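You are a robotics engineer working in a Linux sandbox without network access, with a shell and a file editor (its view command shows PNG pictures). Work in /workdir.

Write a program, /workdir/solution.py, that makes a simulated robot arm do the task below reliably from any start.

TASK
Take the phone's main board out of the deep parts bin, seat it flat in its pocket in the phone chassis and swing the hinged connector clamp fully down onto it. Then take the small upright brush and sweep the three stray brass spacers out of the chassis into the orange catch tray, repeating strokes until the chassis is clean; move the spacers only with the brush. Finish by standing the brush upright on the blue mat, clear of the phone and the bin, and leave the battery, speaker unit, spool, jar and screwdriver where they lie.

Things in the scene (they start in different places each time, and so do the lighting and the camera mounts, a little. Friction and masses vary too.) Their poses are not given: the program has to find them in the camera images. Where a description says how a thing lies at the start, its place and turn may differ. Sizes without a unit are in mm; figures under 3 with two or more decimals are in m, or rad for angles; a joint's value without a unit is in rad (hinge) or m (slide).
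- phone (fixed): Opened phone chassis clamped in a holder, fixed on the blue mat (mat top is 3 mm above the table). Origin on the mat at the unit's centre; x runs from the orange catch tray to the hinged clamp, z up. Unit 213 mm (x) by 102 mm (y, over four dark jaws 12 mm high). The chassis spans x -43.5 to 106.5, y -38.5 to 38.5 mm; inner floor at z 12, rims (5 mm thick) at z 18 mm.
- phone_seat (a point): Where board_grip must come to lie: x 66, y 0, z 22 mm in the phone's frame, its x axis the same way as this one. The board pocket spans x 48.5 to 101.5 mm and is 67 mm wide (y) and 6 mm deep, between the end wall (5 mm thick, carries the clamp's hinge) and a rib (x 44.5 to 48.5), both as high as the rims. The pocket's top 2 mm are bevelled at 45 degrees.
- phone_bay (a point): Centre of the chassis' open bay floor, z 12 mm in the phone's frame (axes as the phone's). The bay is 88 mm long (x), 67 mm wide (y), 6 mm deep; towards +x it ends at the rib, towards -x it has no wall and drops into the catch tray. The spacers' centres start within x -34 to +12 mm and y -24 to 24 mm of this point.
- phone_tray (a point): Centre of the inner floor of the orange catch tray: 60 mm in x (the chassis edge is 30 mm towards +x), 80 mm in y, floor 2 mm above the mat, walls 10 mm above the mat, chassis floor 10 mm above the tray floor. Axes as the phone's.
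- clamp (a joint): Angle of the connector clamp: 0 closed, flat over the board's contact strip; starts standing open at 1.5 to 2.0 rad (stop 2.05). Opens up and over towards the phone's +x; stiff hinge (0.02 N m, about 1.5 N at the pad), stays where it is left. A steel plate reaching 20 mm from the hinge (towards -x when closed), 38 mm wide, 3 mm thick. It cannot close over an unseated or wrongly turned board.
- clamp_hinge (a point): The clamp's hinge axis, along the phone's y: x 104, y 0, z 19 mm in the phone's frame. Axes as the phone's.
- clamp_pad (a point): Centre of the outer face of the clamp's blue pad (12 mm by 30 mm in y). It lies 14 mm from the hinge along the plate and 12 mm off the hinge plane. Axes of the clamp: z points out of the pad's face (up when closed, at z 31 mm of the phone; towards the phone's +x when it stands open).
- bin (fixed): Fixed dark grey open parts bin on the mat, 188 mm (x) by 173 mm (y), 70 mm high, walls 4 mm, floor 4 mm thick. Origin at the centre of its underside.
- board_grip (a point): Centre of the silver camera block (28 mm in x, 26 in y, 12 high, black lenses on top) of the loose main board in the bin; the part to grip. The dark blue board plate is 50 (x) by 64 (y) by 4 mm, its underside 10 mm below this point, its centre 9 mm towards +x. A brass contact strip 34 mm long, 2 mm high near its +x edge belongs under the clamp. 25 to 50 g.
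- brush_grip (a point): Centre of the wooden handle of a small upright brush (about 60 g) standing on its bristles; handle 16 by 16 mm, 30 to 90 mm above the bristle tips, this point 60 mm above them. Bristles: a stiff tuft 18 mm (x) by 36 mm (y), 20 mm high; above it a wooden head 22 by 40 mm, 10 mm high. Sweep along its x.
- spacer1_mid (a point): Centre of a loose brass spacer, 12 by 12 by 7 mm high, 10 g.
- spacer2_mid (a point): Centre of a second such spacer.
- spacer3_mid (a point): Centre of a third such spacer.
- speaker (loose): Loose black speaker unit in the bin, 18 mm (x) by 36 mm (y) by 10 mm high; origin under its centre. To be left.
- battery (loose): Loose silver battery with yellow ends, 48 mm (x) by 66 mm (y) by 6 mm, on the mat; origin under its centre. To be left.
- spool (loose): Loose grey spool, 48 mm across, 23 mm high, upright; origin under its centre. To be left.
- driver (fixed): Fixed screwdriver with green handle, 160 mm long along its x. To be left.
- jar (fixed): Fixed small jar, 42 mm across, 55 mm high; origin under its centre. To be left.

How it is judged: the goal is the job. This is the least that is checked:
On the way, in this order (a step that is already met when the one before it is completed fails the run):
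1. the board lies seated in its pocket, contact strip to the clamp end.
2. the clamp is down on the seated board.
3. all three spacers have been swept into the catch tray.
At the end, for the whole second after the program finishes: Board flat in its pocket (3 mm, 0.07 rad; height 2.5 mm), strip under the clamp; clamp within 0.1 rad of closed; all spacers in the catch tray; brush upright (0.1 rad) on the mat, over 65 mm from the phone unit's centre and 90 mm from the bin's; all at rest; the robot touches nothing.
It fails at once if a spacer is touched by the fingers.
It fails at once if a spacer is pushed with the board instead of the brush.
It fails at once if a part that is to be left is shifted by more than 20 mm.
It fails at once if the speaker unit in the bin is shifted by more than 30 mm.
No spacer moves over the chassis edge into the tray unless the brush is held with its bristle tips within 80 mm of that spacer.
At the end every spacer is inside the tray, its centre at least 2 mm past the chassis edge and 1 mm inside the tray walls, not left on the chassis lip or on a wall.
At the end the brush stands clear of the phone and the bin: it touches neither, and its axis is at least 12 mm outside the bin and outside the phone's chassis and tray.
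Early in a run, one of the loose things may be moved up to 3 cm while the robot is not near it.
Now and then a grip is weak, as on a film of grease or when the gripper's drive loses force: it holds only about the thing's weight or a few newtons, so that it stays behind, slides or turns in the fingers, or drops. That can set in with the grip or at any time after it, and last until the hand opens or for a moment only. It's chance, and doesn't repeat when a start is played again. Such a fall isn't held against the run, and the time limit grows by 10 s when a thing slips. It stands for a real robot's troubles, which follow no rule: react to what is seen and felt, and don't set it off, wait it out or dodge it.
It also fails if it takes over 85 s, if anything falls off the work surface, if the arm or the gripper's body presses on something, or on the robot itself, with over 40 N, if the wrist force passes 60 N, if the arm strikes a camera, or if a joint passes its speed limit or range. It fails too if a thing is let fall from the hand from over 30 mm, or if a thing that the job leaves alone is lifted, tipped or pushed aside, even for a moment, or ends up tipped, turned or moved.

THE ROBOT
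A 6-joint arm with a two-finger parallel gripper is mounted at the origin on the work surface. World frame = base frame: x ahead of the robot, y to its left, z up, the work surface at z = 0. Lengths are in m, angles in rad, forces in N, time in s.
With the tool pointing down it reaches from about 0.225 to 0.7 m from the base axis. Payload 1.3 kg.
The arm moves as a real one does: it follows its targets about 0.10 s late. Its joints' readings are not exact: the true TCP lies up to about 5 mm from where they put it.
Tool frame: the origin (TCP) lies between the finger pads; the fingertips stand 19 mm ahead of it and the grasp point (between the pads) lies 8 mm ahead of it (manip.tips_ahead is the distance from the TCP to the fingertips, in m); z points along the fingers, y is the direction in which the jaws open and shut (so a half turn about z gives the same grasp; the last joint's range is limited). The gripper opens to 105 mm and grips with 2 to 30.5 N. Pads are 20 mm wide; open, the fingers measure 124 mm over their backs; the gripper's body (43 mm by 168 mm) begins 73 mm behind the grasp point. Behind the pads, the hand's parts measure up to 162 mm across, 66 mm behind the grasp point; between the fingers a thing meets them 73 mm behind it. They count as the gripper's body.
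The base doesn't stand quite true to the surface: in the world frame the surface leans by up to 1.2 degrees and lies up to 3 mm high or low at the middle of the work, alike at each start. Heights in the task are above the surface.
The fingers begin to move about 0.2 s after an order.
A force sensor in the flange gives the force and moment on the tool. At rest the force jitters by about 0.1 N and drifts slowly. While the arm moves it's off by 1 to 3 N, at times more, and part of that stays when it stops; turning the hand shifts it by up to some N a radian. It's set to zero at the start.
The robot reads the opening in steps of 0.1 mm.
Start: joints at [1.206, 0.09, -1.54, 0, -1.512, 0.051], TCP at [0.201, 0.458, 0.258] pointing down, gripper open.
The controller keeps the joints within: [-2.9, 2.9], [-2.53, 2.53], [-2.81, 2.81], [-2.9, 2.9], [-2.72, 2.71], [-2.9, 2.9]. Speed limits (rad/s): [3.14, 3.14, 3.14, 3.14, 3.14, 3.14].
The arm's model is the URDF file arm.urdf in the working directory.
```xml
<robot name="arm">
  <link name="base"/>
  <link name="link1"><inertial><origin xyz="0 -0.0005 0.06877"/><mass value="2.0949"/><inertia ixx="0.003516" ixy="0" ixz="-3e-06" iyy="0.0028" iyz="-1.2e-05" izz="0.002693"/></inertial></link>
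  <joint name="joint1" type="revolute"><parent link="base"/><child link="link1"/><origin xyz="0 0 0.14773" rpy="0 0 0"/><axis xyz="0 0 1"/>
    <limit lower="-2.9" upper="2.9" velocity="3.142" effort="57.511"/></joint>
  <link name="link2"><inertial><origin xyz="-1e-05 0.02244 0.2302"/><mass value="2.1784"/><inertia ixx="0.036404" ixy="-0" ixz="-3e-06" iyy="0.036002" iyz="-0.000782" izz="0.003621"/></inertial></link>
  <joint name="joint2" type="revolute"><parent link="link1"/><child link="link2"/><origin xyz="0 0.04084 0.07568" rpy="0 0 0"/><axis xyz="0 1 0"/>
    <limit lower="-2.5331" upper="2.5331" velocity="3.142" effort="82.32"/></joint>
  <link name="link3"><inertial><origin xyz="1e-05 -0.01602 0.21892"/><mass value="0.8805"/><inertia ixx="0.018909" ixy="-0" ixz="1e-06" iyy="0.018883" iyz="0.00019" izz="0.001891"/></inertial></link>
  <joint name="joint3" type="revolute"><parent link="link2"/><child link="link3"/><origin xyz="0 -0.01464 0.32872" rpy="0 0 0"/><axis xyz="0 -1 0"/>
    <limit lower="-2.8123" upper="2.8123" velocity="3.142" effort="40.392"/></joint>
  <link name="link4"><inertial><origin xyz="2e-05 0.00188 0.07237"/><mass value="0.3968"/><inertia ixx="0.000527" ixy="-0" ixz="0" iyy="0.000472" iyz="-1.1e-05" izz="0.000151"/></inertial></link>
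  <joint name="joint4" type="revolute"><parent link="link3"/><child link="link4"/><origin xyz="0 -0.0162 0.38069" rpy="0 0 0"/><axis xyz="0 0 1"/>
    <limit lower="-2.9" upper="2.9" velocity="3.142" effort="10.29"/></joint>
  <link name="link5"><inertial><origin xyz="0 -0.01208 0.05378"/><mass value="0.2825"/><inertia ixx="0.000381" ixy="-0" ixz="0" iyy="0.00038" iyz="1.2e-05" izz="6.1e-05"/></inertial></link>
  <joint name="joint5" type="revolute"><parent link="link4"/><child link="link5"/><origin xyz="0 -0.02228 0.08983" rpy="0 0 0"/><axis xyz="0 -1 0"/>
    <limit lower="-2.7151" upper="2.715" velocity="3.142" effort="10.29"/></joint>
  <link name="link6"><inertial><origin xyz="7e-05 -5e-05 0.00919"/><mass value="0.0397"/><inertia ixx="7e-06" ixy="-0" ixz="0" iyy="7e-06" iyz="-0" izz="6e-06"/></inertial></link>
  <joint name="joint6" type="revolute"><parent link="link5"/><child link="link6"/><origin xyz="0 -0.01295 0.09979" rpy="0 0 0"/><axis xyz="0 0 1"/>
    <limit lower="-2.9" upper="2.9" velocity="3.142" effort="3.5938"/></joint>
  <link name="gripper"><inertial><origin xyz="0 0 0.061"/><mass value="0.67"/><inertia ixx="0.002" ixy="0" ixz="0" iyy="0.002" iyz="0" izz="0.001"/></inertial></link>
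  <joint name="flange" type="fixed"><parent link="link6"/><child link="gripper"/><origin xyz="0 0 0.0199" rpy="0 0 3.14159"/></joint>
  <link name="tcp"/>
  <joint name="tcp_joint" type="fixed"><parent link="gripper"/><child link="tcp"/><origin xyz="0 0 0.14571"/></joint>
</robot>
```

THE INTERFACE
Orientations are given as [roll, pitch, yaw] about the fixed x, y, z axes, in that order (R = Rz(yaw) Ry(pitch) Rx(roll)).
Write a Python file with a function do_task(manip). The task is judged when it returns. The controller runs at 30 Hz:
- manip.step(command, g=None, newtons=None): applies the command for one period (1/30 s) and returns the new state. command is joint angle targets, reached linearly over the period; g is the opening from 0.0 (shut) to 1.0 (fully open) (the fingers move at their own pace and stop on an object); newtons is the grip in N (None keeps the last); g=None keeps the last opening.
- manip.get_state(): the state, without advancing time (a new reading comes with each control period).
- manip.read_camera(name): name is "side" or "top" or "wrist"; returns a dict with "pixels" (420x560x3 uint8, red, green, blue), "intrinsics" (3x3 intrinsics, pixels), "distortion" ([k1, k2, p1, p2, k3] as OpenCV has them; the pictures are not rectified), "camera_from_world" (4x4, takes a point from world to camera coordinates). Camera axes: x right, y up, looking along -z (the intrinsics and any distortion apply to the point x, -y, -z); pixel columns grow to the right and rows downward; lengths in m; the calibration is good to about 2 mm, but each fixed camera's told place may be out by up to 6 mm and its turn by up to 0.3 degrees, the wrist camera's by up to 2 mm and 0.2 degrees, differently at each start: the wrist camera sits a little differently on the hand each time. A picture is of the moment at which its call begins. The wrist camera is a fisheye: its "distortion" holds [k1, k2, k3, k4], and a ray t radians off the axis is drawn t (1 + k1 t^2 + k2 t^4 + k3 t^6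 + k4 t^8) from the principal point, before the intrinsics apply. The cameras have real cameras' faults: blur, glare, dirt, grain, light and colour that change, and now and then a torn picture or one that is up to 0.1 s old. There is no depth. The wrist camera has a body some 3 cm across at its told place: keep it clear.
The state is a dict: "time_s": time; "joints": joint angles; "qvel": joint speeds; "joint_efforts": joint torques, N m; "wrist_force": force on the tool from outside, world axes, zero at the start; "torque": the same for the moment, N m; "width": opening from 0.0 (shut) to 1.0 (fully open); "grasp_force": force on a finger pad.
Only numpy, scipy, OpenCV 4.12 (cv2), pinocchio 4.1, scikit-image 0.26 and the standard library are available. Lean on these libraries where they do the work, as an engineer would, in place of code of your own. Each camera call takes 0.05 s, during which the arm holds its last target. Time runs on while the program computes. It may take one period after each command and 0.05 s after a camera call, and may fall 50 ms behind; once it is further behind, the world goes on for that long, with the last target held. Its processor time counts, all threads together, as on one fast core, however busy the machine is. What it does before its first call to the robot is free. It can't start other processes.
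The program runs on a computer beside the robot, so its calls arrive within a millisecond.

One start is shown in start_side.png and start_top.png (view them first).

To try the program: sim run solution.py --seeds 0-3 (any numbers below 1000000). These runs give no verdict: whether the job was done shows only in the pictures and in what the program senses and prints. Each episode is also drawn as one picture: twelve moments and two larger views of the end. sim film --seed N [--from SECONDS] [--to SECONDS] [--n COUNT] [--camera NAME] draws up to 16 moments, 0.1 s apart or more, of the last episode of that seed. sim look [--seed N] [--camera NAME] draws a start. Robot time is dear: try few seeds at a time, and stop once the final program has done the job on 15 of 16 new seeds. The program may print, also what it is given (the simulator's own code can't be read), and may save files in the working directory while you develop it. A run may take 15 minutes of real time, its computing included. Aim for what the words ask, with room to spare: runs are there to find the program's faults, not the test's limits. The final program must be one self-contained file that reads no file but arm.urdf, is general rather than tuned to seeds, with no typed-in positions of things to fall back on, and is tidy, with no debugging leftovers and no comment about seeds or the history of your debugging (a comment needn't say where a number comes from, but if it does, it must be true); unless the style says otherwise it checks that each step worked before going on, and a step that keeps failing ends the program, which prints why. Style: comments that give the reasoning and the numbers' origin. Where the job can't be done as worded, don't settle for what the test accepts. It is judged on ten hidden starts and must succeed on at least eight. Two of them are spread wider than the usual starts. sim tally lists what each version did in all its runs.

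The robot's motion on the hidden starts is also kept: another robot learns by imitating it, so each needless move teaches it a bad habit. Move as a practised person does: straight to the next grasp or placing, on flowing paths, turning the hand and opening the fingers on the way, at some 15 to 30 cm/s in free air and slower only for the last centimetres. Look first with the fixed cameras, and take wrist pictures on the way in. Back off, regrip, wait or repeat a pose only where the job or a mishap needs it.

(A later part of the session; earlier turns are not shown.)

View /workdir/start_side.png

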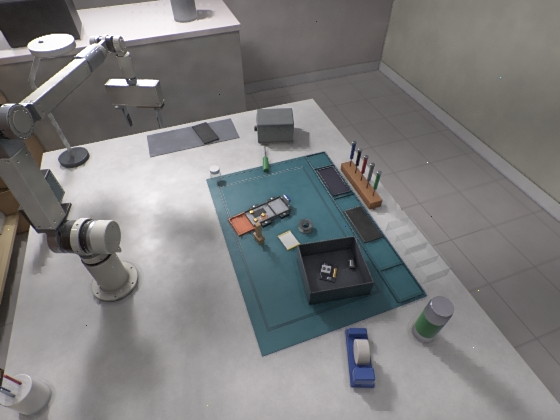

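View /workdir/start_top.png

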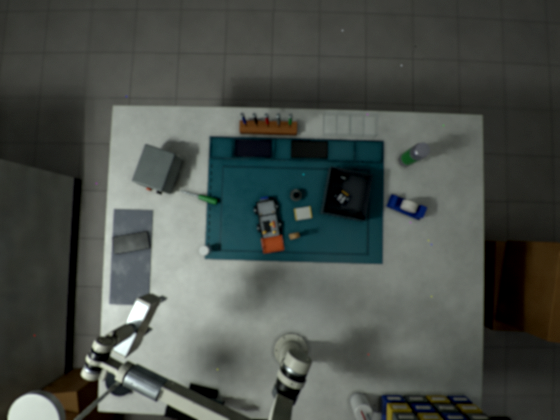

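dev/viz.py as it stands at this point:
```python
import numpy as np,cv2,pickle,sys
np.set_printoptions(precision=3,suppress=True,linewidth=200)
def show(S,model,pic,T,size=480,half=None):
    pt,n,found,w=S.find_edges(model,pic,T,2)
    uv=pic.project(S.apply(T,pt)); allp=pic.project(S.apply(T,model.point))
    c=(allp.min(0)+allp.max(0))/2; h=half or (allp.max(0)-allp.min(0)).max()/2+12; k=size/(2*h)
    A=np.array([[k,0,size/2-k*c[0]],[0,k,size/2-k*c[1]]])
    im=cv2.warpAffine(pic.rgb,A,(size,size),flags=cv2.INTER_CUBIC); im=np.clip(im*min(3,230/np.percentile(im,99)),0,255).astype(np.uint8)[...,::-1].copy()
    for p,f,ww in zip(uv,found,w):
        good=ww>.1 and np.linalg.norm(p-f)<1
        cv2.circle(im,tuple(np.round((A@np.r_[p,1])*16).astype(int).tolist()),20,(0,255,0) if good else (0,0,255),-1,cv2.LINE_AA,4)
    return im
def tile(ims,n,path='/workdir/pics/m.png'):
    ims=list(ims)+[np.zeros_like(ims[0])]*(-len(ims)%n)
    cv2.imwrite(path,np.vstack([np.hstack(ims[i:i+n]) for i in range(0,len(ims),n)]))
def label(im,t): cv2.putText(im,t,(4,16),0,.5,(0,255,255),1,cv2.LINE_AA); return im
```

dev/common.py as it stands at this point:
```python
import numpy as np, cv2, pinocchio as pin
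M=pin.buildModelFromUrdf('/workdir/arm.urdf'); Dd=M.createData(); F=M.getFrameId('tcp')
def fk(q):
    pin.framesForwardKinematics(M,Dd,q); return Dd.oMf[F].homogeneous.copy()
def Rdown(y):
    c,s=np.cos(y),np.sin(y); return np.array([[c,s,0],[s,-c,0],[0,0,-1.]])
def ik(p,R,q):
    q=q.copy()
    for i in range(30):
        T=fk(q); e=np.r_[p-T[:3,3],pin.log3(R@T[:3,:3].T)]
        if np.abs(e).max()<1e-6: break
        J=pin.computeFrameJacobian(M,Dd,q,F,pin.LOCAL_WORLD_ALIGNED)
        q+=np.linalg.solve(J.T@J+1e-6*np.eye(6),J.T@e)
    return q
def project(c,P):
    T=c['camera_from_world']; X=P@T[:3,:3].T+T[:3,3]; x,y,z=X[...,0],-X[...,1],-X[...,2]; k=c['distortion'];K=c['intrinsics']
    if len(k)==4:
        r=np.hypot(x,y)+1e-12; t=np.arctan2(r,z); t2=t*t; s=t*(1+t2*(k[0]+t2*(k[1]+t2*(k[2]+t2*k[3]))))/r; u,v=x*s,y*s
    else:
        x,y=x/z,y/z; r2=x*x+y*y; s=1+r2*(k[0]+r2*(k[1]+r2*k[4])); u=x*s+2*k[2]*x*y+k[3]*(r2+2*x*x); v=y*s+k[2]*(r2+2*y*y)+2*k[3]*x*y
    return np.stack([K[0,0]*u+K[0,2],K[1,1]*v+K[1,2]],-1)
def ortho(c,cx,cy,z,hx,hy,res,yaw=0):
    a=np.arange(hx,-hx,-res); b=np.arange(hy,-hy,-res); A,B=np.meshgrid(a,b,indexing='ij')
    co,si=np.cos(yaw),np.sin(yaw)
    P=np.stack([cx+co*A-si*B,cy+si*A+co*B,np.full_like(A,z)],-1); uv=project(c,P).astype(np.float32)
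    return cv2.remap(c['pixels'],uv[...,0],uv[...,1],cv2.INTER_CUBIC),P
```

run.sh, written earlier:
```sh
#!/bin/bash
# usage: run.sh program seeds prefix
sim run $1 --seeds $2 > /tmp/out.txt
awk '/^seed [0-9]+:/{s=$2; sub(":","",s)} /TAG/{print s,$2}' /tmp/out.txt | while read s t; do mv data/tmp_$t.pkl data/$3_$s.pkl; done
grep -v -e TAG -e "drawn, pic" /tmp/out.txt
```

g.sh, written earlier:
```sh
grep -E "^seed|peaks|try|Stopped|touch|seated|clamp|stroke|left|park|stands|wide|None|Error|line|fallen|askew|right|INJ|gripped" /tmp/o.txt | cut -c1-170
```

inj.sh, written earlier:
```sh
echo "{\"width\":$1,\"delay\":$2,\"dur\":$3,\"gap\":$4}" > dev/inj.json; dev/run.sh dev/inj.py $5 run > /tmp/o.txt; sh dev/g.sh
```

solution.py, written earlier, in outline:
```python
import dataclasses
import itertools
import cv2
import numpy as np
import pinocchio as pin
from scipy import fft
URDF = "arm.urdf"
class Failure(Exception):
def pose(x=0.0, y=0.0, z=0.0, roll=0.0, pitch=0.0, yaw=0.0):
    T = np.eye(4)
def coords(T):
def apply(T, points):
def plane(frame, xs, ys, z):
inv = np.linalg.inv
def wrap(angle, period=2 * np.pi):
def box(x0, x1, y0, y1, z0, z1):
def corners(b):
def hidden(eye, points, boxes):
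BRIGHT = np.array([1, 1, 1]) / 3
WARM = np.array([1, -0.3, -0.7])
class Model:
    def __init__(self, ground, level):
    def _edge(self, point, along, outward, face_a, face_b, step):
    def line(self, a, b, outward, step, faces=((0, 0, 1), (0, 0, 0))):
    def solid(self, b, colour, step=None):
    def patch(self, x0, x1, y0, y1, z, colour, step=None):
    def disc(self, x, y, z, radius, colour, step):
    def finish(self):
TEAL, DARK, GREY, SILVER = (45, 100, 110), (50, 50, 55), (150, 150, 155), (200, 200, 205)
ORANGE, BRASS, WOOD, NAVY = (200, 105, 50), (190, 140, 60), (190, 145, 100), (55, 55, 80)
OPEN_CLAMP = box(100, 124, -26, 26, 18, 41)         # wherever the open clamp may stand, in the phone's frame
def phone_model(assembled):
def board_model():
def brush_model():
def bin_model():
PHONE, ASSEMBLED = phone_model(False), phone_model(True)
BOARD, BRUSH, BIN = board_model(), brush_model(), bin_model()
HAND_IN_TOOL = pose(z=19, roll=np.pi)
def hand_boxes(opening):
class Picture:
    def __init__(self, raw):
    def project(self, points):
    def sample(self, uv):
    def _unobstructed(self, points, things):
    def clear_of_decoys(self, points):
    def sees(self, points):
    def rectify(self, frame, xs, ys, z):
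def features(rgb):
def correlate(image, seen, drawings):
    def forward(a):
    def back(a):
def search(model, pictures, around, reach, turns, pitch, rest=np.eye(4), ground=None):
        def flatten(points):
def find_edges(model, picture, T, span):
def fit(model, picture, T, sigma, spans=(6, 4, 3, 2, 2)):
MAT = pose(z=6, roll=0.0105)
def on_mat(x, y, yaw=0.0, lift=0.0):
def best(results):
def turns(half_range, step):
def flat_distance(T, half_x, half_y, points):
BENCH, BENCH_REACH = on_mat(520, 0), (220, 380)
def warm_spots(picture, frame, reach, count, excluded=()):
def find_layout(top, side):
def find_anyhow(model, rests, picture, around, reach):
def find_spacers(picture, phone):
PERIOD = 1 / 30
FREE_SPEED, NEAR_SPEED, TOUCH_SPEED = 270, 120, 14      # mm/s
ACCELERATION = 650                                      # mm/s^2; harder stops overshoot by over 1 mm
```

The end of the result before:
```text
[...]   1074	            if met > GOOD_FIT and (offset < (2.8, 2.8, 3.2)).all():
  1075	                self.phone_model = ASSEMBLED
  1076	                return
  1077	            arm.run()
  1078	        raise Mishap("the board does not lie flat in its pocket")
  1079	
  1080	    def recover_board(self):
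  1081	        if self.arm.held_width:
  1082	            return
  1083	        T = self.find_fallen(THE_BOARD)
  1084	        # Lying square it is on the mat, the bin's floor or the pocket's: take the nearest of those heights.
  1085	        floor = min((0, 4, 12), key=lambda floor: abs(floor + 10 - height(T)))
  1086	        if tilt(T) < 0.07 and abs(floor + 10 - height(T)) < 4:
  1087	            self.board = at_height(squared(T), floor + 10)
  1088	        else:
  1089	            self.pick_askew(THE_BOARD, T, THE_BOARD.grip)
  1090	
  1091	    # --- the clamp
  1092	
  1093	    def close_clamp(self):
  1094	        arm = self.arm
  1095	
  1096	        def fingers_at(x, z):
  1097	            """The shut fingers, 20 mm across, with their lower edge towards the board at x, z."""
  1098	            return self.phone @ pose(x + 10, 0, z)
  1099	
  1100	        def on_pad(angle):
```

```bash
cd /workdir && cat -n solution.py | sed -n 795,842p; cat -n solution.py | sed -n '1091,$p'
```

```bash
cd /workdir && cat dev/run.sh dev/g.sh dev/rec.py dev/inj.sh dev/tr.py; sim tally
```

```text
   795	class Job:
   796	    def __init__(self, manip):
   797	        self.arm = Arm(manip)
   798	        self.phone_model = PHONE
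   799	        self.phone_heights = []     # above the nominal mat, as the wrist camera has measured it
   800	        self.in_hand = None         # pose of the held part in the hand's frame
   801	        self.spacers = None         # those in the bay, in the phone's frame; None until all three are seen
   802	        self.stand = None           # where the brush is to stand in the end
   803	        self.refuge = None          # nearest spot known to be free to set the brush down on
   804	        self.brush_parked = False
   805	        for _ in range(4):
   806	            layout = find_layout(*(Picture(manip.read_camera(name)) for name in ("top", "side")))
   807	            (self.phone, self.bin, self.board, self.brush), scores = zip(*layout)
   808	            if (np.array(scores) > (0.45, 0.2, 0.4, 0.3)).all():
   809	                return
   810	        raise Failure(f"phone, bin, board and brush were not all found (scores {np.round(scores, 2)})")
   811	
   812	    def persist(self, action, mend, tries=5):
   813	        """Do action; after a mishap, mend things and try again."""
   814	        for attempt in range(1, tries + 1):
   815	            try:
   816	                if attempt > 1:
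   817	                    mend()
   818	                return action()
   819	            except Mishap as mishap:
   820	                print(f"{action.__name__}, try {attempt}: {mishap}")
   821	                self.arm.brake()
   822	        raise Failure(f"{action.__name__} failed {tries} times")
   823	
   824	    # --- looking
   825	
   826	    def look_for(self, part):
   827	        """A wrist picture to find a part in. The orange tray passes for wood, so that is left out."""
   828	        picture = self.arm.look()
   829	        if part is THE_BRUSH:
   830	            picture.decoys.append((self.phone, [box(-113, -38, -49, 49, 0, 10)]))
   831	        return picture
   832	
   833	    def look(self, part=None):
   834	        """A wrist picture of the scene past the held part, whose pose in the hand is checked in it."""
   835	        picture = self.look_for(part)
   836	        if part:
   837	            self.check_hold(part, picture)
   838	            picture.decoys.clear()
   839	            picture.blockers.append((picture.hand @ self.in_hand, [b + part.halo for b in part.model.solids]))
   840	        return picture
   841	
   842	    def check_hold(self, part, picture):
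  1091	    # --- the clamp
  1092	
  1093	    def close_clamp(self):
  1094	        arm = self.arm
  1095	
  1096	        def fingers_at(x, z):
  1097	            """The shut fingers, 20 mm across, with their lower edge towards the board at x, z."""
  1098	            return self.phone @ pose(x + 10, 0, z)
  1099	
  1100	        def on_pad(angle):
  1101	            # Rubbing towards the hinge, the fingers would lock the clamp by friction, so they work
  1102	            # outwards along the pad as it turns. Beyond upright, their side pushes its outer corner.
  1103	            radius = np.interp(angle, (0.45, np.pi / 2), (22, 13)) if angle < np.pi / 2 else 20
  1104	            x, _, z = apply(HINGE @ pose(pitch=angle), (-radius, 0, 12))
  1105	            return fingers_at(x, z if angle < np.pi / 2 else z - 7)
  1106	
  1107	        arm.opening = 0.0
  1108	        start = fingers_at(130, 27)                 # 6 mm behind the pad when the clamp is at its stop
  1109	        arm.go(at_height(start, height(self.phone) + 54))
  1110	        arm.run(0.3)
  1111	        arm.go(start, speed=NEAR_SPEED)
  1112	        arm.run(0.12)
  1113	        arm.go(*map(on_pad, np.linspace(1.95, 0.45, 25)), speed=55)
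  1114	        arm.run(0.2)
  1115	        # The pad comes down at 40 to 45 degrees; the fingers go on flatter than that, and then press.
  1116	        # Friction can load them before the end, so shut means: pushing with twice the hinge's 1.5 N,
  1117	        # at the shut pad's height, and stalled.
  1118	        arm.go(fingers_at(78.5, 31), fingers_at(76, 24), speed=1.8 * TOUCH_SPEED)
  1119	        rest, heights = np.median(arm.forces, axis=0)[2], []
  1120	        while arm.moves:
  1121	            arm.step()
  1122	            heights.append((inv(self.phone) @ arm.hand)[2, 3])
  1123	            if arm.forces[-1][2] - rest > 3 and heights[-1] < 31 + 2 and np.ptp(heights[-4:]) < 0.3:
  1124	                print('clamp', coords(inv(self.phone) @ arm.hand), round(height(arm.hand), 1))
  1125	                return arm.stop()
  1126	        raise Mishap(f"the clamp is not shut (fingertips at {heights[-1]:.1f} mm, its shut pad at 31 mm)")
  1127	
  1128	    def leave_clamp(self):
  1129	        self.rise(56)
  1130	
  1131	    # --- the brush
  1132	
  1133	    def sweep(self):
  1134	        if self.spacers == [] and self.brush_parked:
  1135	            return
  1136	        self.brush_parked = False
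  1137	        brush = self.facing_phone(self.brush)
  1138	        if height(brush) < 7:                       # on the mat, whose height the phone has shown
  1139	            brush = at_height(brush, height(self.phone))
  1140	        self.brush = self.refuge = self.pick(THE_BRUSH, brush, ABOVE_ALL + max(height(brush), 0))
  1141	        if self.stand is None:
  1142	            self.stand = self.clear_stand(self.brush)
  1143	        if self.spacers != []:
  1144	            self.strokes()
  1145	        self.refuge = self.stand
  1146	        self.set_down()
  1147	        self.brush_parked = True
  1148	        if self.spacers:
  1149	            raise Failure("spacers are still in the chassis after seven strokes")
  1150	
  1151	    def strokes(self):
  1152	        arm = self.arm
  1153	        gripped = self.in_hand
  1154	
  1155	        def tips_at(x, y, z):
  1156	            return self.phone @ pose(x, y, z)
  1157	
  1158	        def next_stroke():
  1159	            return plan_stroke(self.spacers or [(12, 20)])      # with none in sight: down one side, then look
  1160	
  1161	        def require_firm():
  1162	            if apart(self.in_hand, gripped, (0, 0, 0)) > 6:
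  1163	                raise Mishap("the brush slips in the fingers")
  1164	
  1165	        # Should the brush stay behind, moving aside would topple it: see it come up first.
  1166	        cruise = self.clear_height(self.brush, self.phone, 23, False)
  1167	        self.carry(at_height(self.brush, cruise))
  1168	        arm.run(arm.time_left - 0.25)
  1169	        self.glimpse_phone(self.look(THE_BRUSH))
  1170	        require_firm()
  1171	        arm.run(0.28)
  1172	        self.carry(at_height(tips_at(*next_stroke(), 0), cruise))
  1173	        if arm.time_left > 0.85:
  1174	            arm.run(0.6)
  1175	            self.glimpse_phone(self.look(THE_BRUSH))
  1176	        for _ in range(7):
  1177	            x, lane = next_stroke()
  1178	            print('stroke', x, lane)
  1179	            self.carry(at_height(tips_at(x, lane, 0), cruise))
  1180	            arm.run(0.25)
  1181	            self.carry(tips_at(x, lane, 25), NEAR_SPEED)
  1182	            arm.run(0.08)
  1183	            self.measure_phone(THE_BRUSH)
  1184	            self.refuge = tips_at(x, lane, 12)
  1185	            require_firm()
  1186	            self.carry(tips_at(x, lane, 25))
  1187	            self.carry(tips_at(x, lane, SWEEP_HEIGHT), 45)
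  1188	            if arm.feel(2.5, 0.08) and height(self.carried) > height(self.phone) + 16.5:
  1189	                self.refuge = self.stand
  1190	                raise Mishap("the brush came down on a rim or a spacer")
  1191	            # The tuft's front ends 18 mm past the chassis edge, so nothing is left leaning on the lip.
  1192	            self.carry(tips_at(-53, lane, SWEEP_HEIGHT), 100)
  1193	            arm.run(0.03)
  1194	            untouched = [spacer for spacer in self.spacers or [] if abs(spacer[1] - lane) > 28]
  1195	            self.spacers = self.spacers_left() or untouched     # those cannot have gone, even if unseen
  1196	            print('left', self.spacers)
  1197	            if not self.spacers:
  1198	                return
  1199	            cruise = height(tips_at(0, 0, 27))      # back over the spacers, whose tops are at 19 mm
  1200	            self.carry(at_height(self.carried, cruise))
  1201	            arm.run(0.18)
  1202	
  1203	    def spacers_left(self):
  1204	        for _ in range(4):
  1205	            spacers, in_view = find_spacers(*self.sight_phone(THE_BRUSH))
  1206	            if in_view > 0.85:
  1207	                return spacers
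  1208	        raise Mishap("the bay is hidden from the wrist camera")
  1209	
  1210	    def clear_stand(self, T):
  1211	        """The brush goes back where it stood, which is known to be free, edged away if that is tight."""
  1212	        for frame, half_x, half_y in ((self.bin, 94, 86.5), (self.phone, 106.5, 51)):
  1213	            local = apply(inv(frame), T[:3, 3])[:2]
  1214	            away = local - np.clip(local, (-half_x, -half_y), (half_x, half_y))
  1215	            gap = np.linalg.norm(away)
  1216	            if 0 < gap < 32:                        # the head reaches 23 mm from the axis
  1217	                T = pose(*frame[:3, :2] @ away / gap * min(32 - gap, 12)) @ T
  1218	        return squared(T)
  1219	
  1220	    def set_down(self):
  1221	        """Stand the held brush on the refuge, let go, and see that it stays upright."""
  1222	        arm, spot = self.arm, self.refuge
  1223	        if flat_distance(spot, 0, 0, self.carried[:3, 3]) > 15:
  1224	            cruise = max(self.clear_height(self.carried, spot, 23, False), height(self.carried))
  1225	            self.carry(at_height(self.carried, cruise))
  1226	            arm.run(0.28)
  1227	            self.carry(at_height(spot, cruise))
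  1228	            arm.run(0.4)
  1229	        self.look(THE_BRUSH)
  1230	        self.carry(at_height(spot, max(height(self.carried), height(spot) + 4)))
  1231	        self.carry(spot @ pose(z=4), NEAR_SPEED)
  1232	        if not arm.feel(2.5, 0.15):
  1233	            self.carry(spot @ pose(z=-8), TOUCH_SPEED)
  1234	            arm.feel(2)
  1235	        print('park', coords(inv(spot) @ arm.hand @ self.in_hand))
  1236	        arm.release(THE_BRUSH.opening)
  1237	        arm.go(at_height(pose(*arm.goal), ABOVE_ALL + height(spot)), speed=200)
  1238	        arm.run()
  1239	        for _ in range(3):
  1240	            T, met = fit(BRUSH, self.look_for(THE_BRUSH), spot, (10, 10, 2, 0.05, 0.05, 0.2), (10, 6, 4, 3, 2))
  1241	            print('stands', coords(inv(spot) @ T), met)
  1242	            if met > GOOD_FIT and tilt(T) < 0.08:
  1243	                self.brush = at_height(squared(T), height(spot))
  1244	                return
  1245	        raise Mishap("the brush does not stand upright")
  1246	
  1247	    def recover_brush(self):
  1248	        """Leave the brush standing and the hand open, so that it can be gripped afresh."""
  1249	        if self.arm.held_width:
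  1250	            return self.set_down()
  1251	        T = self.find_fallen(THE_BRUSH)
  1252	        if tilt(T) < 0.2:
  1253	            self.brush = squared(T)
  1254	        else:
  1255	            self.right_brush(T)
  1256	
  1257	    def right_brush(self, T):
  1258	        """Grip the toppled brush with the hand leaning towards the handle's end, and stand it up
  1259	        with the hand leaning the other way."""
  1260	        arm = self.arm
  1261	        if self.stand is None:
  1262	            self.stand = self.clear_stand(self.brush)
  1263	
  1264	        def feasible(hand):
  1265	            bulk = apply(hand, HAND_BULK)
  1266	            low = apply(inv(MAT), bulk)[:, 2] < 70 + 8
  1267	            return hand[2, 2] > 0.6 and not (low & (flat_distance(self.bin, 94, 86.5, bulk) < 20)).any()
  1268	
  1269	        # The handle is square, so the jaws can take whichever pair of its faces stands upright.
  1270	        for lean, sign, quarter in itertools.product((0.8, 1.0, 1.2), (1, -1), range(4)):
  1271	            grip = pose(z=56, yaw=quarter * np.pi / 2) @ pose(pitch=sign * lean)
  1272	            hand, aloft = T @ grip, at_height(T @ grip, 150)
  1273	            if abs(hand[2, 1]) > 0.6 or not feasible(hand) or not arm.can_follow(aloft, hand):
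  1274	                continue
  1275	            spots = [self.stand @ pose(yaw=turn) for turn in np.arange(12) * np.pi / 6]
  1276	            for spot in sorted(spots, key=lambda spot: abs(coords(spot @ grip)[5] - coords(hand)[5])):
  1277	                afterwards = at_height(self.facing_phone(spot) @ THE_BRUSH.grip, ABOVE_ALL)
  1278	                if arm.can_follow(aloft, at_height(spot @ grip, 150), spot @ grip, at_height(spot @ grip, ABOVE_ALL), afterwards):
  1279	                    print('right', lean, sign, quarter, coords(hand), coords(spot @ grip))
  1280	                    self.pick_askew(THE_BRUSH, T, grip)
  1281	                    self.rise(150)
  1282	                    self.refuge = spot
  1283	                    arm.go(at_height(spot @ inv(self.in_hand), 150))
  1284	                    arm.run(0.2)
  1285	                    return self.set_down()
  1286	        raise Failure("the brush has toppled where the hand cannot right it")
  1287	
  1288	
  1289	def do_task(manip):
  1290	    try:
  1291	        job = Job(manip)
  1292	        job.persist(job.seat_board, job.recover_board)
  1293	        job.persist(job.close_clamp, job.leave_clamp, tries=3)
  1294	        job.persist(job.sweep, job.recover_brush)
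  1295	    except Failure as reason:
  1296	        print("Stopped:", reason)
```

```text
#!/bin/bash
# usage: run.sh program seeds prefix
sim run $1 --seeds $2 > /tmp/out.txt
awk '/^seed [0-9]+:/{s=$2; sub(":","",s)} /TAG/{print s,$2}' /tmp/out.txt | while read s t; do mv data/tmp_$t.pkl data/$3_$s.pkl; done
grep -v -e TAG -e "drawn, pic" /tmp/out.txt
grep -E "^seed|peaks|try|Stopped|touch|seated|clamp|stroke|left|park|stands|wide|None|Error|line|fallen|askew|right|INJ|gripped" /tmp/o.txt | cut -c1-170
import pickle,time,traceback,types,sys,numpy as np
np.set_printoptions(precision=3,suppress=True,linewidth=200)
S=types.ModuleType('S'); sys.modules['S']=S; exec(compile(open('/workdir/solution.py').read(),'solution.py','exec'),S.__dict__)
class W:
    def __init__(s,m): s.m=m; s.steps=[]; s.pics=[]; s.fits=[]; s.tips_ahead=m.tips_ahead; s.last=m.get_state(); s.hook=None
    def get_state(s): return s.m.get_state()
    def step(s,q,g=None,newtons=None):
        if s.hook: g,newtons=s.hook(s,g,newtons)
        s.last=s.m.step(q,g,newtons); s.steps.append((np.array(q),g,s.last)); return s.last
    def read_camera(s,n):
        st=s.m.get_state(); r=s.m.read_camera(n); s.pics.append((n,st,r)); return r
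def run(manip,hook=None):
    w=W(manip); w.hook=hook; fit=S.fit; fs=S.find_spacers; sp=[]
    def rfit(model,pic,T,*a,**k):
        r=fit(model,pic,T,*a,**k); w.fits.append((len(w.pics)-1,[n for n in('PHONE','ASSEMBLED','BOARD','BRUSH','BIN') if getattr(S,n) is model][0],T,r,pic.hand,list(pic.blockers))); return r
    def rfs(pic,ph,*a):
        r=fs(pic,ph,*a); sp.append((len(w.pics)-1,ph,r,pic.hand,list(pic.blockers))); return r
    S.fit=rfit; S.find_spacers=rfs
    S.print=lambda *a:print('%.2f'%w.last['time_s'],*a)
    try: S.do_task(w)
    except Exception: print(traceback.format_exc())
    end=w.last['time_s']; fin={n:manip.read_camera(n) for n in ('side','top','wrist')}
    t=time.time_ns(); print('TAG',t); pickle.dump(dict(steps=w.steps,pics=w.pics,fits=w.fits,sp=sp,fin=fin),open('/workdir/data/tmp_%d.pkl'%t,'wb'))
def do_task(manip): run(manip)
echo "{\"width\":$1,\"delay\":$2,\"dur\":$3,\"gap\":$4}" > dev/inj.json; dev/run.sh dev/inj.py $5 run > /tmp/o.txt; sh dev/g.sh
import sys; sys.path.insert(0,'dev'); sys.path.insert(0,'.')
from viz import *; import solution as S; from common import fk
D=pickle.load(open(f'data/run_{sys.argv[1]}.pkl','rb')); a,b=float(sys.argv[2]),float(sys.argv[3])
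np.set_printoptions(precision=1)
for q,g,st in D['steps']:
    if a<=st['time_s']<=b: print('%.2f'%st['time_s'],fk(q)[:3,3]*1e3-[0,0,19],fk(st['joints'])[:3,3]*1e3-[0,0,19],st['wrist_force'],'%.0f %.1f %.1f'%(g*105,st['width']*105,st['grasp_force']))
version 1, dev/snap.py: 2 runs, on seeds 0-1; peak wrist force 0 N, highest fall 0 mm, largest shift of a thing to be left alone 0 mm
version 2, dev/survey.py: 2 runs, on seeds 0-1; peak wrist force 1 N, highest fall 0 mm, largest shift of a thing to be left alone 0 mm
version 3, dev/survey.py: 2 runs, on seeds 0-1; peak wrist force 1 N, highest fall 0 mm, largest shift of a thing to be left alone 0 mm
version 4, dev/snap.py: 24 runs, on seeds 0-23; peak wrist force 0 N, highest fall 0 mm, largest shift of a thing to be left alone 0 mm
version 5, dev/rec.py: 2 runs, on seeds 0-1; peak wrist force 8 N, highest fall 2 mm, largest shift of a thing to be left alone 0 mm
version 6, dev/rec.py: 4 runs, on seeds 0-3; peak wrist force 10 N, highest fall 2 mm, largest shift of a thing to be left alone 0 mm
version 7, dev/rec.py: 18 runs, on seeds 4-17; peak wrist force 14 N, highest fall 8 mm, largest shift of a thing to be left alone 0 mm
version 8, dev/inj.py: 8 runs, on seeds 18-23; peak wrist force 15 N, highest fall 62 mm, largest shift of a thing to be left alone 0 mm
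version 9, dev/rec.py: 4 runs, on seeds 21-24; peak wrist force 16 N, highest fall 2 mm, largest shift of a thing to be left alone 0 mm
The program as it stands hasn't run.
```

```bash
cd /workdir && sh dev/g.sh | head -70; cat > dev/cl.py <<'E'
import sys; sys.path.insert(0,'dev'); sys.path.insert(0,'.')
from viz import *; import solution as S; from common import fk
D=pickle.load(open(f'data/run_{sys.argv[1]}.pkl','rb')); a,b=float(sys.argv[2]),float(sys.argv[3])
np.set_printoptions(precision=1,suppress=True)
ph=[f[3][0] for f in D['fits'] if f[1]=='PHONE'][-2]
I=np.linalg.inv(ph)
for q,g,st in D['steps']:
    if a<=st['time_s']<=b: print('%.2f'%st['time_s'],S.apply(I,fk(q)[:3,3]*1e3-[0,0,19])-[10,0,0],S.apply(I,fk(st['joints'])[:3,3]*1e3-[0,0,19])-[10,0,0],I[:3,:3]@st['wrist_force'])
E
```

```text
seed 21: ran (21.94 s, 0.17 s of it while the program computed)
  peaks (forces smoothed over 0.04 s; joint_speed as a share of its limit): {'wrist_N': 5.65, 'joint_speed': 0.3}
    3.42 gripped [ 0.55  -0.083  2.257 -0.    -0.003  0.   ] 12.0 25.63635065676756 25.00022202730179
    6.68 touch [-0.176  0.043  0.829 -0.    -0.001  0.   ]
    7.28 seated [ 0.215  0.045  0.394  0.006 -0.014 -0.008] [0.609 0.235 1.095] 0.9734513274336283
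    9.57 clamp [89.29  -0.142 30.517  0.    -0.003 -0.   ] 30.9
    12.08 gripped [  0.538  -0.714 -47.42   -0.001  -0.003  -0.002] 47.9 15.810965162764136 24.9594908952713
    12.93 stroke 31.5 12.5
    14.97 left [array([-19., -18.])]
    15.15 stroke 4.5 -12.5
    15.82   wide [  3.72    0.176 -45.424   0.001  -0.077   0.002] 0.91
    17.11 left []
    19.41 park [-0.39  -0.102 -8.04   0.     0.001 -0.001]
    20.44 stands [ 0.478 -0.358 -0.543 -0.006  0.008  0.003] 0.9545454545454546
seed 22: ran (22.82 s)
  peaks (forces smoothed over 0.04 s; joint_speed as a share of its limit): {'wrist_N': 6.49, 'joint_speed': 0.34}
    3.95 gripped [ 0.775 -0.847  2.507 -0.002 -0.003 -0.   ] 12.1 25.63635065676756 24.991735517978668
    7.52 touch [-0.292  0.101  0.116 -0.    -0.001  0.   ]
    8.12 seated [-0.266  0.203  0.345  0.008 -0.006 -0.002] [0.27  0.316 0.813] 1.0
    10.40 clamp [88.951 -0.275 30.672  0.001 -0.002 -0.001] 29.7
    12.93 gripped [  0.274   0.171 -48.7     0.     -0.      0.   ] 47.8 15.810965162764136 24.991179406642914
    14.12 stroke 30.5 12.5
    16.12 left [array([-28., -22.])]
    16.30 stroke -4.5 -12.5
    17.95 left []
    20.32 park [ 0.653  0.295 -0.111  0.001 -0.001 -0.   ]
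    21.32 stands [ 1.088  0.338 -0.814 -0.003 -0.003  0.009] 0.9222222222222223
seed 23: ran (24.82 s)
  peaks (forces smoothed over 0.04 s; joint_speed as a share of its limit): {'wrist_N': 15.56, 'joint_speed': 0.29}
    3.32 gripped [ 1.035  0.988  2.556  0.004 -0.002 -0.001] 12.7 25.63635065676756 24.977995455265045
    7.48 touch [-0.064 -0.037  0.743 -0.    -0.001  0.   ]
    8.12 seated [ 0.194 -0.142  0.425 -0.003 -0.006  0.001] [0.294 0.19  0.706] 0.9739130434782609
    10.13 close_clamp, try 1: the hand ran into something
    12.57 clamp [87.597  0.068 28.995 -0.    -0.002  0.   ] 31.2
    15.03 gripped [  0.893  -0.334 -47.505  -0.001  -0.003   0.001] 49.8 15.810965162764136 24.96871143579483
    16.15 stroke 27.5 12.5
    18.08 left [array([-19., -17.])]
    18.27 stroke 4.5 -12.5
    20.05 left []
    22.32 park [ 0.863 -0.187 -0.067 -0.001 -0.002  0.   ]
    23.32 stands [ 1.104 -0.555 -0.457 -0.003  0.012  0.006] 0.9666666666666667
seed 24: ran (26.62 s, 0.23 s of it while the program computed)
  peaks (forces smoothed over 0.04 s; joint_speed as a share of its limit): {'wrist_N': 8.6, 'joint_speed': 0.41}
    4.38 gripped [ 0.492 -0.599  2.397 -0.002 -0.002  0.   ] 11.9 25.749286122215874 24.95829999446869
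    4.68 seat_board, try 1: it left the fingers
    6.02 fallen [ 572.813 -246.218   18.835    0.009   -0.005    0.513] 0.890058720111847
    7.76 gripped [ 0.987 -0.44   2.072 -0.002 -0.002  0.001] 12.3 25.749286122215874 24.949817955493927
    11.69 touch [ 0.188  0.276  0.436  0.    -0.002  0.001]
    12.29 seated [ 0.519  0.401  0.626  0.002 -0.008 -0.004] [0.74  0.497 0.968] 0.8829787234042553
    14.61 clamp [88.9   -0.239 30.961 -0.    -0.003 -0.   ] 30.1
    17.34 gripped [ -0.178   0.74  -47.467   0.002  -0.001   0.   ] 46.7 15.810965162764136 24.985660314559937
    18.29 stroke 32.5 12.5
    20.32 left [array([-23., -15.])]
    20.51 stroke 0.5 -12.5
    22.23 left []
    24.12 park [ 0.786 -0.011  0.066  0.    -0.001 -0.   ]
    25.12 stands [ 1.795  0.333  0.521 -0.001 -0.003 -0.   ] 0.9456521739130435
```

```bash
cd /workdir && python3 dev/cl.py 23 8.9 10.3; echo;  python3 dev/cl.py 23 12.0 12.7; echo; python3 dev/cl.py 22 8.9 10.5; echo; python3 dev/cl.py 24 13.6 14.7
```

```text
8.90 [129.4   1.3  23.9] [130.3  -0.2  33.1] [-1.4 -9.6  0.3]
8.93 [128.1   1.2  23.5] [130.7  -0.1  30.4] [-2.3 -9.5 -0.8]
8.97 [126.2   1.1  23.3] [130.5   0.   28.4] [ -1.7 -10.3  -0.4]
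9.00 [124.3   1.   23.2] [129.8   0.1  26.4] [-0.2 -9.5  0.2]
9.03 [122.4   0.8  23.8] [127.9   0.4  23.9] [-1.2 -9.  -0.6]
9.07 [121.4   0.5  26.3] [125.7   0.7  21.9] [-1.7 -9.3 -0.8]
9.10 [120.4   0.2  28.8] [123.3   1.   21. ] [-1.7 -9.9  0.2]
9.13 [119.4  -0.1  30.9] [122.1   1.1  22. ] [ -0.4 -10.5  -0.8]
9.17 [117.9  -0.4  32.6] [120.7   1.3  23.9] [-2.1 -9.  -1.5]
9.20 [116.6  -0.8  34.1] [119.7   1.5  26.4] [-1.3 -9.1 -0.3]
9.23 [115.4  -1.2  35.3] [118.8   1.5  28.9] [-1.2 -9.2 -0.9]
9.27 [114.   -1.4  36.2] [117.7   1.2  31.3] [-0.7 -8.3 -0.7]
9.30 [112.4  -1.5  36.7] [116.8   0.8  33.4] [-1.1 -9.8  0.3]
9.33 [110.7  -1.5  37.2] [115.7   0.4  35.1] [-1.  -9.8 -0.9]
9.37 [109.   -1.3  37.8] [114.4   0.   36.3] [-1.1 -8.8  0.2]
9.40 [107.2  -1.1  38.6] [112.9  -0.2  37.1] [-1.  -9.2 -0.5]
9.43 [105.5  -1.   39.3] [111.2  -0.4  37.8] [-0.4 -9.8 -0.9]
9.47 [103.9  -0.8  40.1] [109.3  -0.4  38.3] [-1.  -8.8 -0.8]
9.50 [102.2  -0.8  40.7] [107.4  -0.5  38.9] [-1.8 -9.7 -0.7]
9.53 [100.6  -0.7  41.1] [105.4  -0.5  39.6] [-1.5 -9.5  0.2]
9.57 [99.1 -0.6 41.3] [103.5  -0.5  40.2] [-1.7 -9.7 -0.1]
9.60 [97.4 -0.5 41.3] [101.6  -0.6  40.8] [-3.  -9.  -0.7]
9.63 [95.8 -0.4 41.1] [100.   -0.6  41.1] [-2.1 -9.2 -0.8]
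9.67 [94.  -0.2 40.7] [98.3 -0.6 41.3] [-2.3 -8.8 -0.5]
9.70 [92.  -0.1 40.1] [96.7 -0.6 41.2] [-2.9 -8.9 -0.5]
9.73 [90.2 -0.1 39.3] [94.9 -0.5 41. ] [-2.7 -8.7  0. ]
9.77 [88.7 -0.1 38.5] [93.1 -0.4 40.5] [-1.6 -8.8  0.1]
9.80 [87.7 -0.1 37.9] [91.5 -0.3 40. ] [-1.5 -9.7  1.7]
9.83 [86.9 -0.1 37.3] [90.3 -0.3 39.9] [-1.7 -9.7  2.3]
9.87 [85.9 -0.1 36.4] [89.2 -0.3 39.7] [-1.5 -9.7  2.6]
9.90 [85.  -0.1 35.4] [88.3 -0.3 39.4] [ -2.7 -10.    4. ]
9.93 [84.2 -0.  34.5] [87.5 -0.3 39.1] [-3.4 -9.3  5.2]
9.97 [83.5  0.  33.6] [86.8 -0.4 38.8] [-4.1 -8.8  7. ]
10.00 [82.7  0.  32.7] [86.2 -0.4 38.6] [-4.1 -8.8  8. ]
10.03 [81.9  0.1 31.7] [85.6 -0.4 38.3] [-4.7 -8.6  9.7]
10.07 [81.1  0.1 30.7] [85.  -0.4 38. ] [-5.1 -8.2 11.1]
10.10 [80.2  0.1 29.7] [84.4 -0.4 37.7] [-5.7 -8.2 12.9]
10.13 [79.4  0.1 28.7] [83.6 -0.4 37.3] [-8.1 -7.9 14.1]
10.17 [82.5 -0.1 34.3] [82.7 -0.4 36.8] [-8.5 -8.  15.1]
10.20 [83.1 -0.1 35.5] [81.9 -0.4 36.4] [-9.8 -8.1 13. ]
10.23 [83.8 -0.1 37.8] [81.9 -0.4 36.5] [-7.4 -8.2 10.3]
10.27 [84.1 -0.1 40.8] [81.8 -0.4 36.6] [-5.3 -9.   6.9]
10.30 [84.4 -0.1 44.6] [81.8 -0.3 36.9] [-3.1 -9.9  1.2]

12.00 [84.6 -0.1 35.5] [86.  -0.3 36.8] [-2.  -9.7  1.1]
12.03 [83.8 -0.1 34.9] [85.7 -0.3 36.6] [-1.8 -9.   0.9]
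12.07 [82.9 -0.  34.2] [85.3 -0.3 36.4] [-1.4 -9.1  0.6]
12.10 [82.  -0.  33.4] [84.8 -0.3 36. ] [-2. -9.  1.]
12.13 [81.1 -0.  32.7] [84.  -0.3 35.4] [-2.4 -9.3  1.2]
12.17 [80.4  0.  32.1] [83.2 -0.3 34.7] [-2.9 -9.2  0.5]
12.20 [79.8  0.  31.6] [82.2 -0.3 33.9] [ -2.6 -10.    1.3]
12.23 [79.2  0.  31.3] [81.4 -0.3 33.1] [-2.7 -9.9  0.9]
12.27 [78.7  0.  31. ] [80.5 -0.2 32.3] [-2.2 -9.6  1.1]
12.30 [78.3  0.  30.5] [79.8 -0.2 31.7] [-2.2 -9.6  0.9]
12.33 [78.1 -0.  29.9] [79.2 -0.1 31.2] [-1.3 -9.9  1. ]
12.37 [77.9 -0.1 29.2] [78.7 -0.1 30.8] [-2.2 -9.5  0.6]
12.40 [77.5 -0.1 28.4] [78.4 -0.1 30.3] [-1.5 -9.3  1.2]
12.43 [77.2 -0.2 27.6] [78.  -0.1 29.8] [ -2.  -10.1   1.6]
12.47 [76.9 -0.2 26.6] [77.6 -0.1 29.1] [-3.  -9.8  2.5]
12.50 [76.8 -0.2 25.7] [77.6 -0.1 29. ] [-3.6 -8.5  6.9]
12.53 [76.3 -0.2 24.4] [77.6 -0.1 29. ] [-5.2 -8.1  7.9]
12.57 [75.9 -0.2 23.1] [77.6 -0.1 29. ] [-6.2 -7.9 10.2]
12.60 [77.4 -0.1 28.1] [77.6 -0.1 29. ] [-7.1 -7.5 12.1]
12.63 [77.4 -0.1 28.6] [77.6 -0.1 29. ] [-4.9 -8.1  7.8]
12.67 [77.4 -0.1 29.6] [77.6 -0.1 29.1] [-3.6 -8.7  3.8]
12.70 [77.4 -0.1 31.5] [77.6 -0.1 29.1] [-3.3 -8.6  3.2]

8.90 [129.   -0.3  24.2] [130.3  -0.3  34.1] [-0.5  1.7  0.6]
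8.93 [127.7  -0.3  23.8] [130.6  -0.3  31.3] [ 1.   3.1 -0.6]
8.97 [125.9  -0.3  23.5] [130.4  -0.4  29.2] [ 1.1  1.6 -0.6]
9.00 [124.   -0.3  23.5] [129.6  -0.6  26.8] [ 1.8  2.9 -0.2]
9.03 [122.2  -0.1  24.4] [127.8  -1.1  24. ] [-0.   3.4 -0.8]
9.07 [121.2   0.3  27.1] [125.5  -1.6  22. ] [-0.2  2.7 -0.7]
9.10 [120.2   0.8  29.6] [123.3  -2.1  21.2] [-0.1  2.  -0.5]
9.13 [119.2   1.3  31.7] [121.5  -2.2  21.9] [ 0.8  2.4 -0.8]
9.17 [118.    1.6  33.5] [120.3  -2.   24. ] [ 0.6  3.9 -1.1]
9.20 [116.7   1.8  35.2] [119.5  -1.4  26.7] [ 1.5  3.6 -0.1]
9.23 [115.5   1.7  36.3] [118.7  -0.8  29.6] [1.3 2.9 0.3]
9.27 [114.    1.5  37. ] [117.8  -0.2  32.4] [ 0.9  2.9 -1.1]
9.30 [112.3   1.1  37.3] [116.8   0.2  34.7] [ 1.2  2.9 -1.2]
9.33 [110.5   0.8  37.5] [115.6   0.4  36.4] [ 1.7  2.9 -0.3]
9.37 [108.9   0.6  38. ] [114.2   0.5  37.5] [ 0.9  2.3 -0.4]
9.40 [107.2   0.4  38.7] [112.7   0.4  38.1] [1.7 2.8 0.7]
9.43 [105.6   0.3  39.5] [111.    0.4  38.6] [2.1 2.9 0.3]
9.47 [103.9   0.1  40.3] [109.2   0.4  39.1] [2.1 3.3 0.1]
9.50 [102.3   0.   41. ] [107.3   0.3  39.5] [2.7 3.6 0.2]
9.53 [100.6  -0.   41.5] [105.5   0.2  40. ] [ 1.5  3.  -0.8]
9.57 [98.9 -0.  41.8] [103.7   0.   40.6] [0.8 3.3 0.3]
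9.60 [97.2 -0.  41.9] [102.   -0.1  41.1] [0.6 2.7 0.4]
9.63 [95.4  0.  41.7] [100.3  -0.1  41.6] [1.  2.1 0.5]
9.67 [93.5  0.  41.3] [98.5 -0.2 41.9] [ 0.1  2.9 -0.1]
9.70 [91.6  0.  40.6] [96.6 -0.1 41.9] [0.  3.  0.8]
9.73 [89.9 -0.  39.8] [94.9 -0.1 41.7] [-0.3  2.2  1. ]
9.77 [88.5 -0.1 39. ] [93.2 -0.  41.4] [0.7 2.7 0.9]
9.80 [87.4 -0.1 38.3] [91.5 -0.  41. ] [0.4 2.3 0.8]
9.83 [86.6 -0.2 37.6] [89.9  0.  40.3] [0.5 2.5 1.4]
9.87 [85.8 -0.2 37. ] [88.5 -0.  39.6] [0.2 3.2 1.2]
9.90 [85.2 -0.2 36.4] [87.3 -0.  38.8] [0.2 3.2 2. ]
9.93 [84.7 -0.3 35.9] [86.4  0.  38.2] [-0.1  3.2  1.8]
9.97 [84.2 -0.3 35.5] [85.6  0.  37.5] [-0.1  2.2  2.4]
10.00 [83.7 -0.4 35. ] [85.  0. 37.] [-0.6  2.2  2.8]
10.03 [83.  -0.4 34.5] [84.4  0.  36.5] [-1.3  2.7  3.2]
10.07 [82.4 -0.4 34. ] [83.9  0.  36.1] [-0.9  2.7  3.4]
10.10 [81.6 -0.5 33.5] [83.4  0.  35.5] [-0.5  3.1  3.2]
10.13 [80.9 -0.5 32.9] [82.8  0.  34.9] [-0.8  3.9  3. ]
10.17 [80.2 -0.5 32.5] [82.1 -0.  34.3] [-1.1  4.4  2.4]
10.20 [79.5 -0.5 32.1] [81.4 -0.  33.5] [-0.   3.9  1.4]
10.23 [78.9 -0.6 31.7] [80.8 -0.  32.8] [1.  4.1 0.7]
10.27 [78.3 -0.6 31.3] [80.1 -0.2 32.1] [1.  3.3 0.8]
10.30 [78.  -0.5 30.7] [79.4 -0.4 31.6] [0.5 2.2 1.2]
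10.33 [77.8 -0.3 30.1] [79.  -0.5 31.4] [1.2 2.3 2.1]
10.37 [77.3 -0.2 29.2] [78.9 -0.5 31.3] [1.1 2.2 2.1]
10.40 [76.8 -0.2 28.1] [78.9 -0.5 31.3] [2.1 2.1 3.3]
10.43 [78.6 -0.5 31.2] [78.9 -0.5 31.3] [1.7 2.  4.8]
10.47 [78.6 -0.5 31.6] [78.8 -0.5 31.3] [2.9 2.2 2.4]
10.50 [78.6 -0.5 32.6] [78.8 -0.5 31.3] [2.5 2.4 2.4]

13.61 [105.3   0.   39.7] [111.3   0.5  38.7] [ 2.8  3.8 -0.2]
13.64 [103.6  -0.1  40.4] [109.5   0.5  39.4] [ 3.5  3.9 -0.2]
13.68 [101.9  -0.2  40.9] [107.5   0.4  39.9] [ 3.   3.5 -0.3]
13.71 [100.3  -0.3  41.3] [105.5   0.3  40.4] [ 3.1  3.3 -0.6]
13.74 [98.7 -0.3 41.5] [103.4   0.1  40.7] [3.1 2.8 0. ]
13.78 [97.2 -0.3 41.7] [101.3  -0.1  41.1] [3.2 3.2 0.6]
13.81 [95.7 -0.2 41.6] [99.6 -0.2 41.3] [2.9 1.2 1.3]
13.84 [94.  -0.2 41.3] [98.1 -0.2 41.5] [2.9 1.5 1. ]
13.88 [92.  -0.2 40.7] [96.5 -0.2 41.6] [2.4 2.3 1. ]
13.91 [90.1 -0.2 39.9] [94.9 -0.2 41.5] [2.4 2.3 1.6]
13.94 [88.7 -0.2 39.1] [93.2 -0.1 41.3] [2.7 3.6 1.8]
13.97 [87.6 -0.2 38.4] [91.5 -0.1 40.8] [2.4 2.6 1. ]
14.01 [86.8 -0.2 37.7] [89.8 -0.1 40.2] [1.4 2.3 1.2]
14.04 [86.  -0.3 37.1] [88.4 -0.1 39.4] [2.6 2.4 0.8]
14.07 [85.4 -0.3 36.6] [87.3 -0.1 38.6] [2.4 3.7 0.7]
14.11 [84.9 -0.3 36.1] [86.4 -0.1 37.9] [1.9 2.3 1.7]
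14.14 [84.4 -0.3 35.8] [85.6 -0.1 37.2] [1.5 2.8 1.8]
14.18 [83.9 -0.3 35.3] [85.  -0.1 36.7] [2.4 3.1 1.8]
14.21 [83.3 -0.4 34.9] [84.5 -0.1 36.2] [2.3 3.2 1. ]
14.24 [82.6 -0.4 34.4] [84.  -0.1 35.8] [1.8 4.  0.8]
14.28 [81.8 -0.4 33.9] [83.5 -0.1 35.3] [2.6 3.5 0.9]
14.31 [81.  -0.4 33.3] [83.  -0.1 34.8] [3.3 4.  1.2]
14.34 [80.2 -0.4 32.8] [82.4 -0.2 34.2] [3.3 3.6 0.3]
14.38 [79.5 -0.4 32.3] [81.6 -0.3 33.7] [3.3 2.9 0.8]
14.41 [78.8 -0.3 31.9] [80.8 -0.4 33.1] [3.6 3.2 1. ]
14.44 [78.4 -0.2 31.3] [80.1 -0.4 32.5] [2.8 3.2 0.7]
14.47 [78.1 -0.1 30.6] [79.4 -0.5 32. ] [3.2 2.6 0.4]
14.51 [77.9 -0.1 29.9] [78.9 -0.4 31.6] [3.1 2.6 3.3]
14.54 [77.5 -0.  29. ] [78.9 -0.4 31.6] [2.2 1.6 3.3]
14.57 [76.9  0.  27.8] [78.9 -0.4 31.6] [1.9 0.9 4.6]
14.61 [76.3  0.  26.4] [78.9 -0.4 31.6] [1.2 1.  7.6]
14.64 [78.4 -0.3 31. ] [78.9 -0.4 31.5] [0.8 0.7 9.8]
14.68 [78.5 -0.3 31.5] [78.8 -0.4 31.6] [2.  1.4 5.3]
```

```bash
cd /workdir && python3 dev/cl.py 22 7.9 9.2; cat dev/lay.py; cat dev/viz.py | head -40
```

```text
7.92 [56.4 -0.  24.1] [54.  -0.3 18.8] [-0.7  2.8  0.5]
7.95 [57.2  0.  27.1] [53.8 -0.4 18.8] [-0.5  3.2  0.9]
7.98 [58.3  0.1 31. ] [53.3 -0.5 18.9] [-0.4  3.3 -0.1]
8.02 [59.7  0.2 35.8] [53.1 -0.6 19.6] [-0.8  3.   0.3]
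8.05 [61.1  0.3 41. ] [53.5 -0.4 21.5] [-0.6  3.3 -0. ]
8.08 [62.4  0.2 46.3] [54.5 -0.1 24.9] [-2.3  3.2  0.7]
8.12 [63.9 -0.  53.9] [56.1  0.2 29.8] [-0.2  3.7 -0.1]
8.20 [64.7 -0.3 59.1] [61.4  0.6 45.5] [-0.8  3.2  2.2]
8.23 [63.8 -0.6 58.7] [62.9  0.6 50.5] [-1.   2.6  2.6]
8.27 [64.  -0.8 56.7] [63.7  0.5 54.5] [0.7 2.9 1.6]
8.30 [65.4 -0.8 54.7] [64.3  0.4 57.1] [0.3 2.3 1.6]
8.33 [68.1 -0.8 54.5] [64.7  0.2 58.3] [-0.5  2.9 -0.5]
8.37 [72.2 -0.7 53.7] [65.7  0.  59.2] [-0.8  2.2 -0.3]
8.40 [77.4 -0.7 52.7] [67.5 -0.1 59.3] [-1.3  2.7  0.2]
8.43 [83.7 -0.6 51.8] [70.5 -0.1 59. ] [-1.7  3.1 -0.3]
8.47 [90.6 -0.6 51.3] [74.6 -0.  58.4] [-0.8  2.  -0.5]
8.50 [97.8 -0.5 50.9] [79.8  0.  57.7] [-1.7  2.4 -0.2]
8.53 [104.8  -0.6  50.8] [85.9  0.1 57.1] [-1.5  2.2 -0.2]
8.57 [111.4  -0.6  50.6] [92.7  0.1 56.6] [-0.7  1.8 -0.1]
8.60 [117.2  -0.6  49.9] [99.6  0.1 56.2] [-0.7  3.6  0.7]
8.63 [121.9  -0.6  48.2] [106.5   0.1  55.9] [-0.3  4.1  1.6]
8.67 [125.4  -0.6  45.4] [113.1   0.   55.4] [1.5 5.3 0.4]
8.70 [127.7  -0.5  42.1] [118.8  -0.   54.3] [-0.   2.5  1.2]
8.73 [129.   -0.5  38.4] [123.5  -0.   52.4] [-0.9  3.6  0.9]
8.77 [129.3  -0.5  34.5] [127.   -0.1  49.7] [-0.3  2.8  0.3]
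8.80 [129.2  -0.5  30.5] [129.1  -0.2  46.2] [1.7 3.1 0.9]
8.83 [129.1  -0.5  27.2] [129.8  -0.3  42.2] [0.8 2.5 1.4]
8.87 [129.3  -0.4  25. ] [130.   -0.4  37.7] [0.5 2.5 0.6]
8.90 [129.   -0.3  24.2] [130.3  -0.3  34.1] [-0.5  1.7  0.6]
8.93 [127.7  -0.3  23.8] [130.6  -0.3  31.3] [ 1.   3.1 -0.6]
8.97 [125.9  -0.3  23.5] [130.4  -0.4  29.2] [ 1.1  1.6 -0.6]
9.00 [124.   -0.3  23.5] [129.6  -0.6  26.8] [ 1.8  2.9 -0.2]
9.03 [122.2  -0.1  24.4] [127.8  -1.1  24. ] [-0.   3.4 -0.8]
9.07 [121.2   0.3  27.1] [125.5  -1.6  22. ] [-0.2  2.7 -0.7]
9.10 [120.2   0.8  29.6] [123.3  -2.1  21.2] [-0.1  2.  -0.5]
9.13 [119.2   1.3  31.7] [121.5  -2.2  21.9] [ 0.8  2.4 -0.8]
9.17 [118.    1.6  33.5] [120.3  -2.   24. ] [ 0.6  3.9 -1.1]
9.20 [116.7   1.8  35.2] [119.5  -1.4  26.7] [ 1.5  3.6 -0.1]
import sys,time; sys.path.insert(0,'dev')
from viz import *; sys.path.insert(0,'.'); import solution as S
ims=[]
for s in range(24):
    D=pickle.load(open(f'data/snap_{s}.pkl','rb')); top,side=S.Picture(D['top']),S.Picture(D['side'])
    t=time.process_time(); L=S.find_layout(top,side); t=time.process_time()-t
    print(s,round(t,2),*[f'{np.round(S.coords(T)[[0,1,5]],2)} {sc:.2f} |' for T,sc in L])
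    xs,ys=np.arange(280,-220,-1.8),np.arange(400,-400,-1.8); pic=top
    im=pic.rectify(S.BENCH,xs,ys,15); im=np.clip(im*150/np.percentile(im,80),0,255).astype(np.uint8)[...,::-1].copy()
    for (T,sc),b in zip(L,[(-106,106,-40,40),(-94,94,-86,86),(-16,34,-32,32),(-11,11,-20,20)]):
        P=S.apply(S.inv(S.BENCH)@T,[(b[0],b[2],0),(b[1],b[2],0),(b[1]+6,0,0),(b[1],b[3],0),(b[0],b[3],0)])
        cv2.polylines(im,[np.c_[(400-P[:,1])/1.8,(280-P[:,0])/1.8].astype(np.int32)],True,(0,255,0))
    ims.append(label(im,str(s)))
tile(ims,4)
import numpy as np,cv2,pickle,sys
np.set_printoptions(precision=3,suppress=True,linewidth=200)
def show(S,model,pic,T,size=480,half=None):
    pt,n,found,w=S.find_edges(model,pic,T,2)
    uv=pic.project(S.apply(T,pt)); allp=pic.project(S.apply(T,model.point))
    c=(allp.min(0)+allp.max(0))/2; h=half or (allp.max(0)-allp.min(0)).max()/2+12; k=size/(2*h)
    A=np.array([[k,0,size/2-k*c[0]],[0,k,size/2-k*c[1]]])
    im=cv2.warpAffine(pic.rgb,A,(size,size),flags=cv2.INTER_CUBIC); im=np.clip(im*min(3,230/np.percentile(im,99)),0,255).astype(np.uint8)[...,::-1].copy()
    for p,f,ww in zip(uv,found,w):
        good=ww>.1 and np.linalg.norm(p-f)<1
        cv2.circle(im,tuple(np.round((A@np.r_[p,1])*16).astype(int).tolist()),20,(0,255,0) if good else (0,0,255),-1,cv2.LINE_AA,4)
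    return im
def tile(ims,n,path='/workdir/pics/m.png'):
    ims=list(ims)+[np.zeros_like(ims[0])]*(-len(ims)%n)
    cv2.imwrite(path,np.vstack([np.hstack(ims[i:i+n]) for i in range(0,len(ims),n)]))
def label(im,t): cv2.putText(im,t,(4,16),0,.5,(0,255,255),1,cv2.LINE_AA); return im
```

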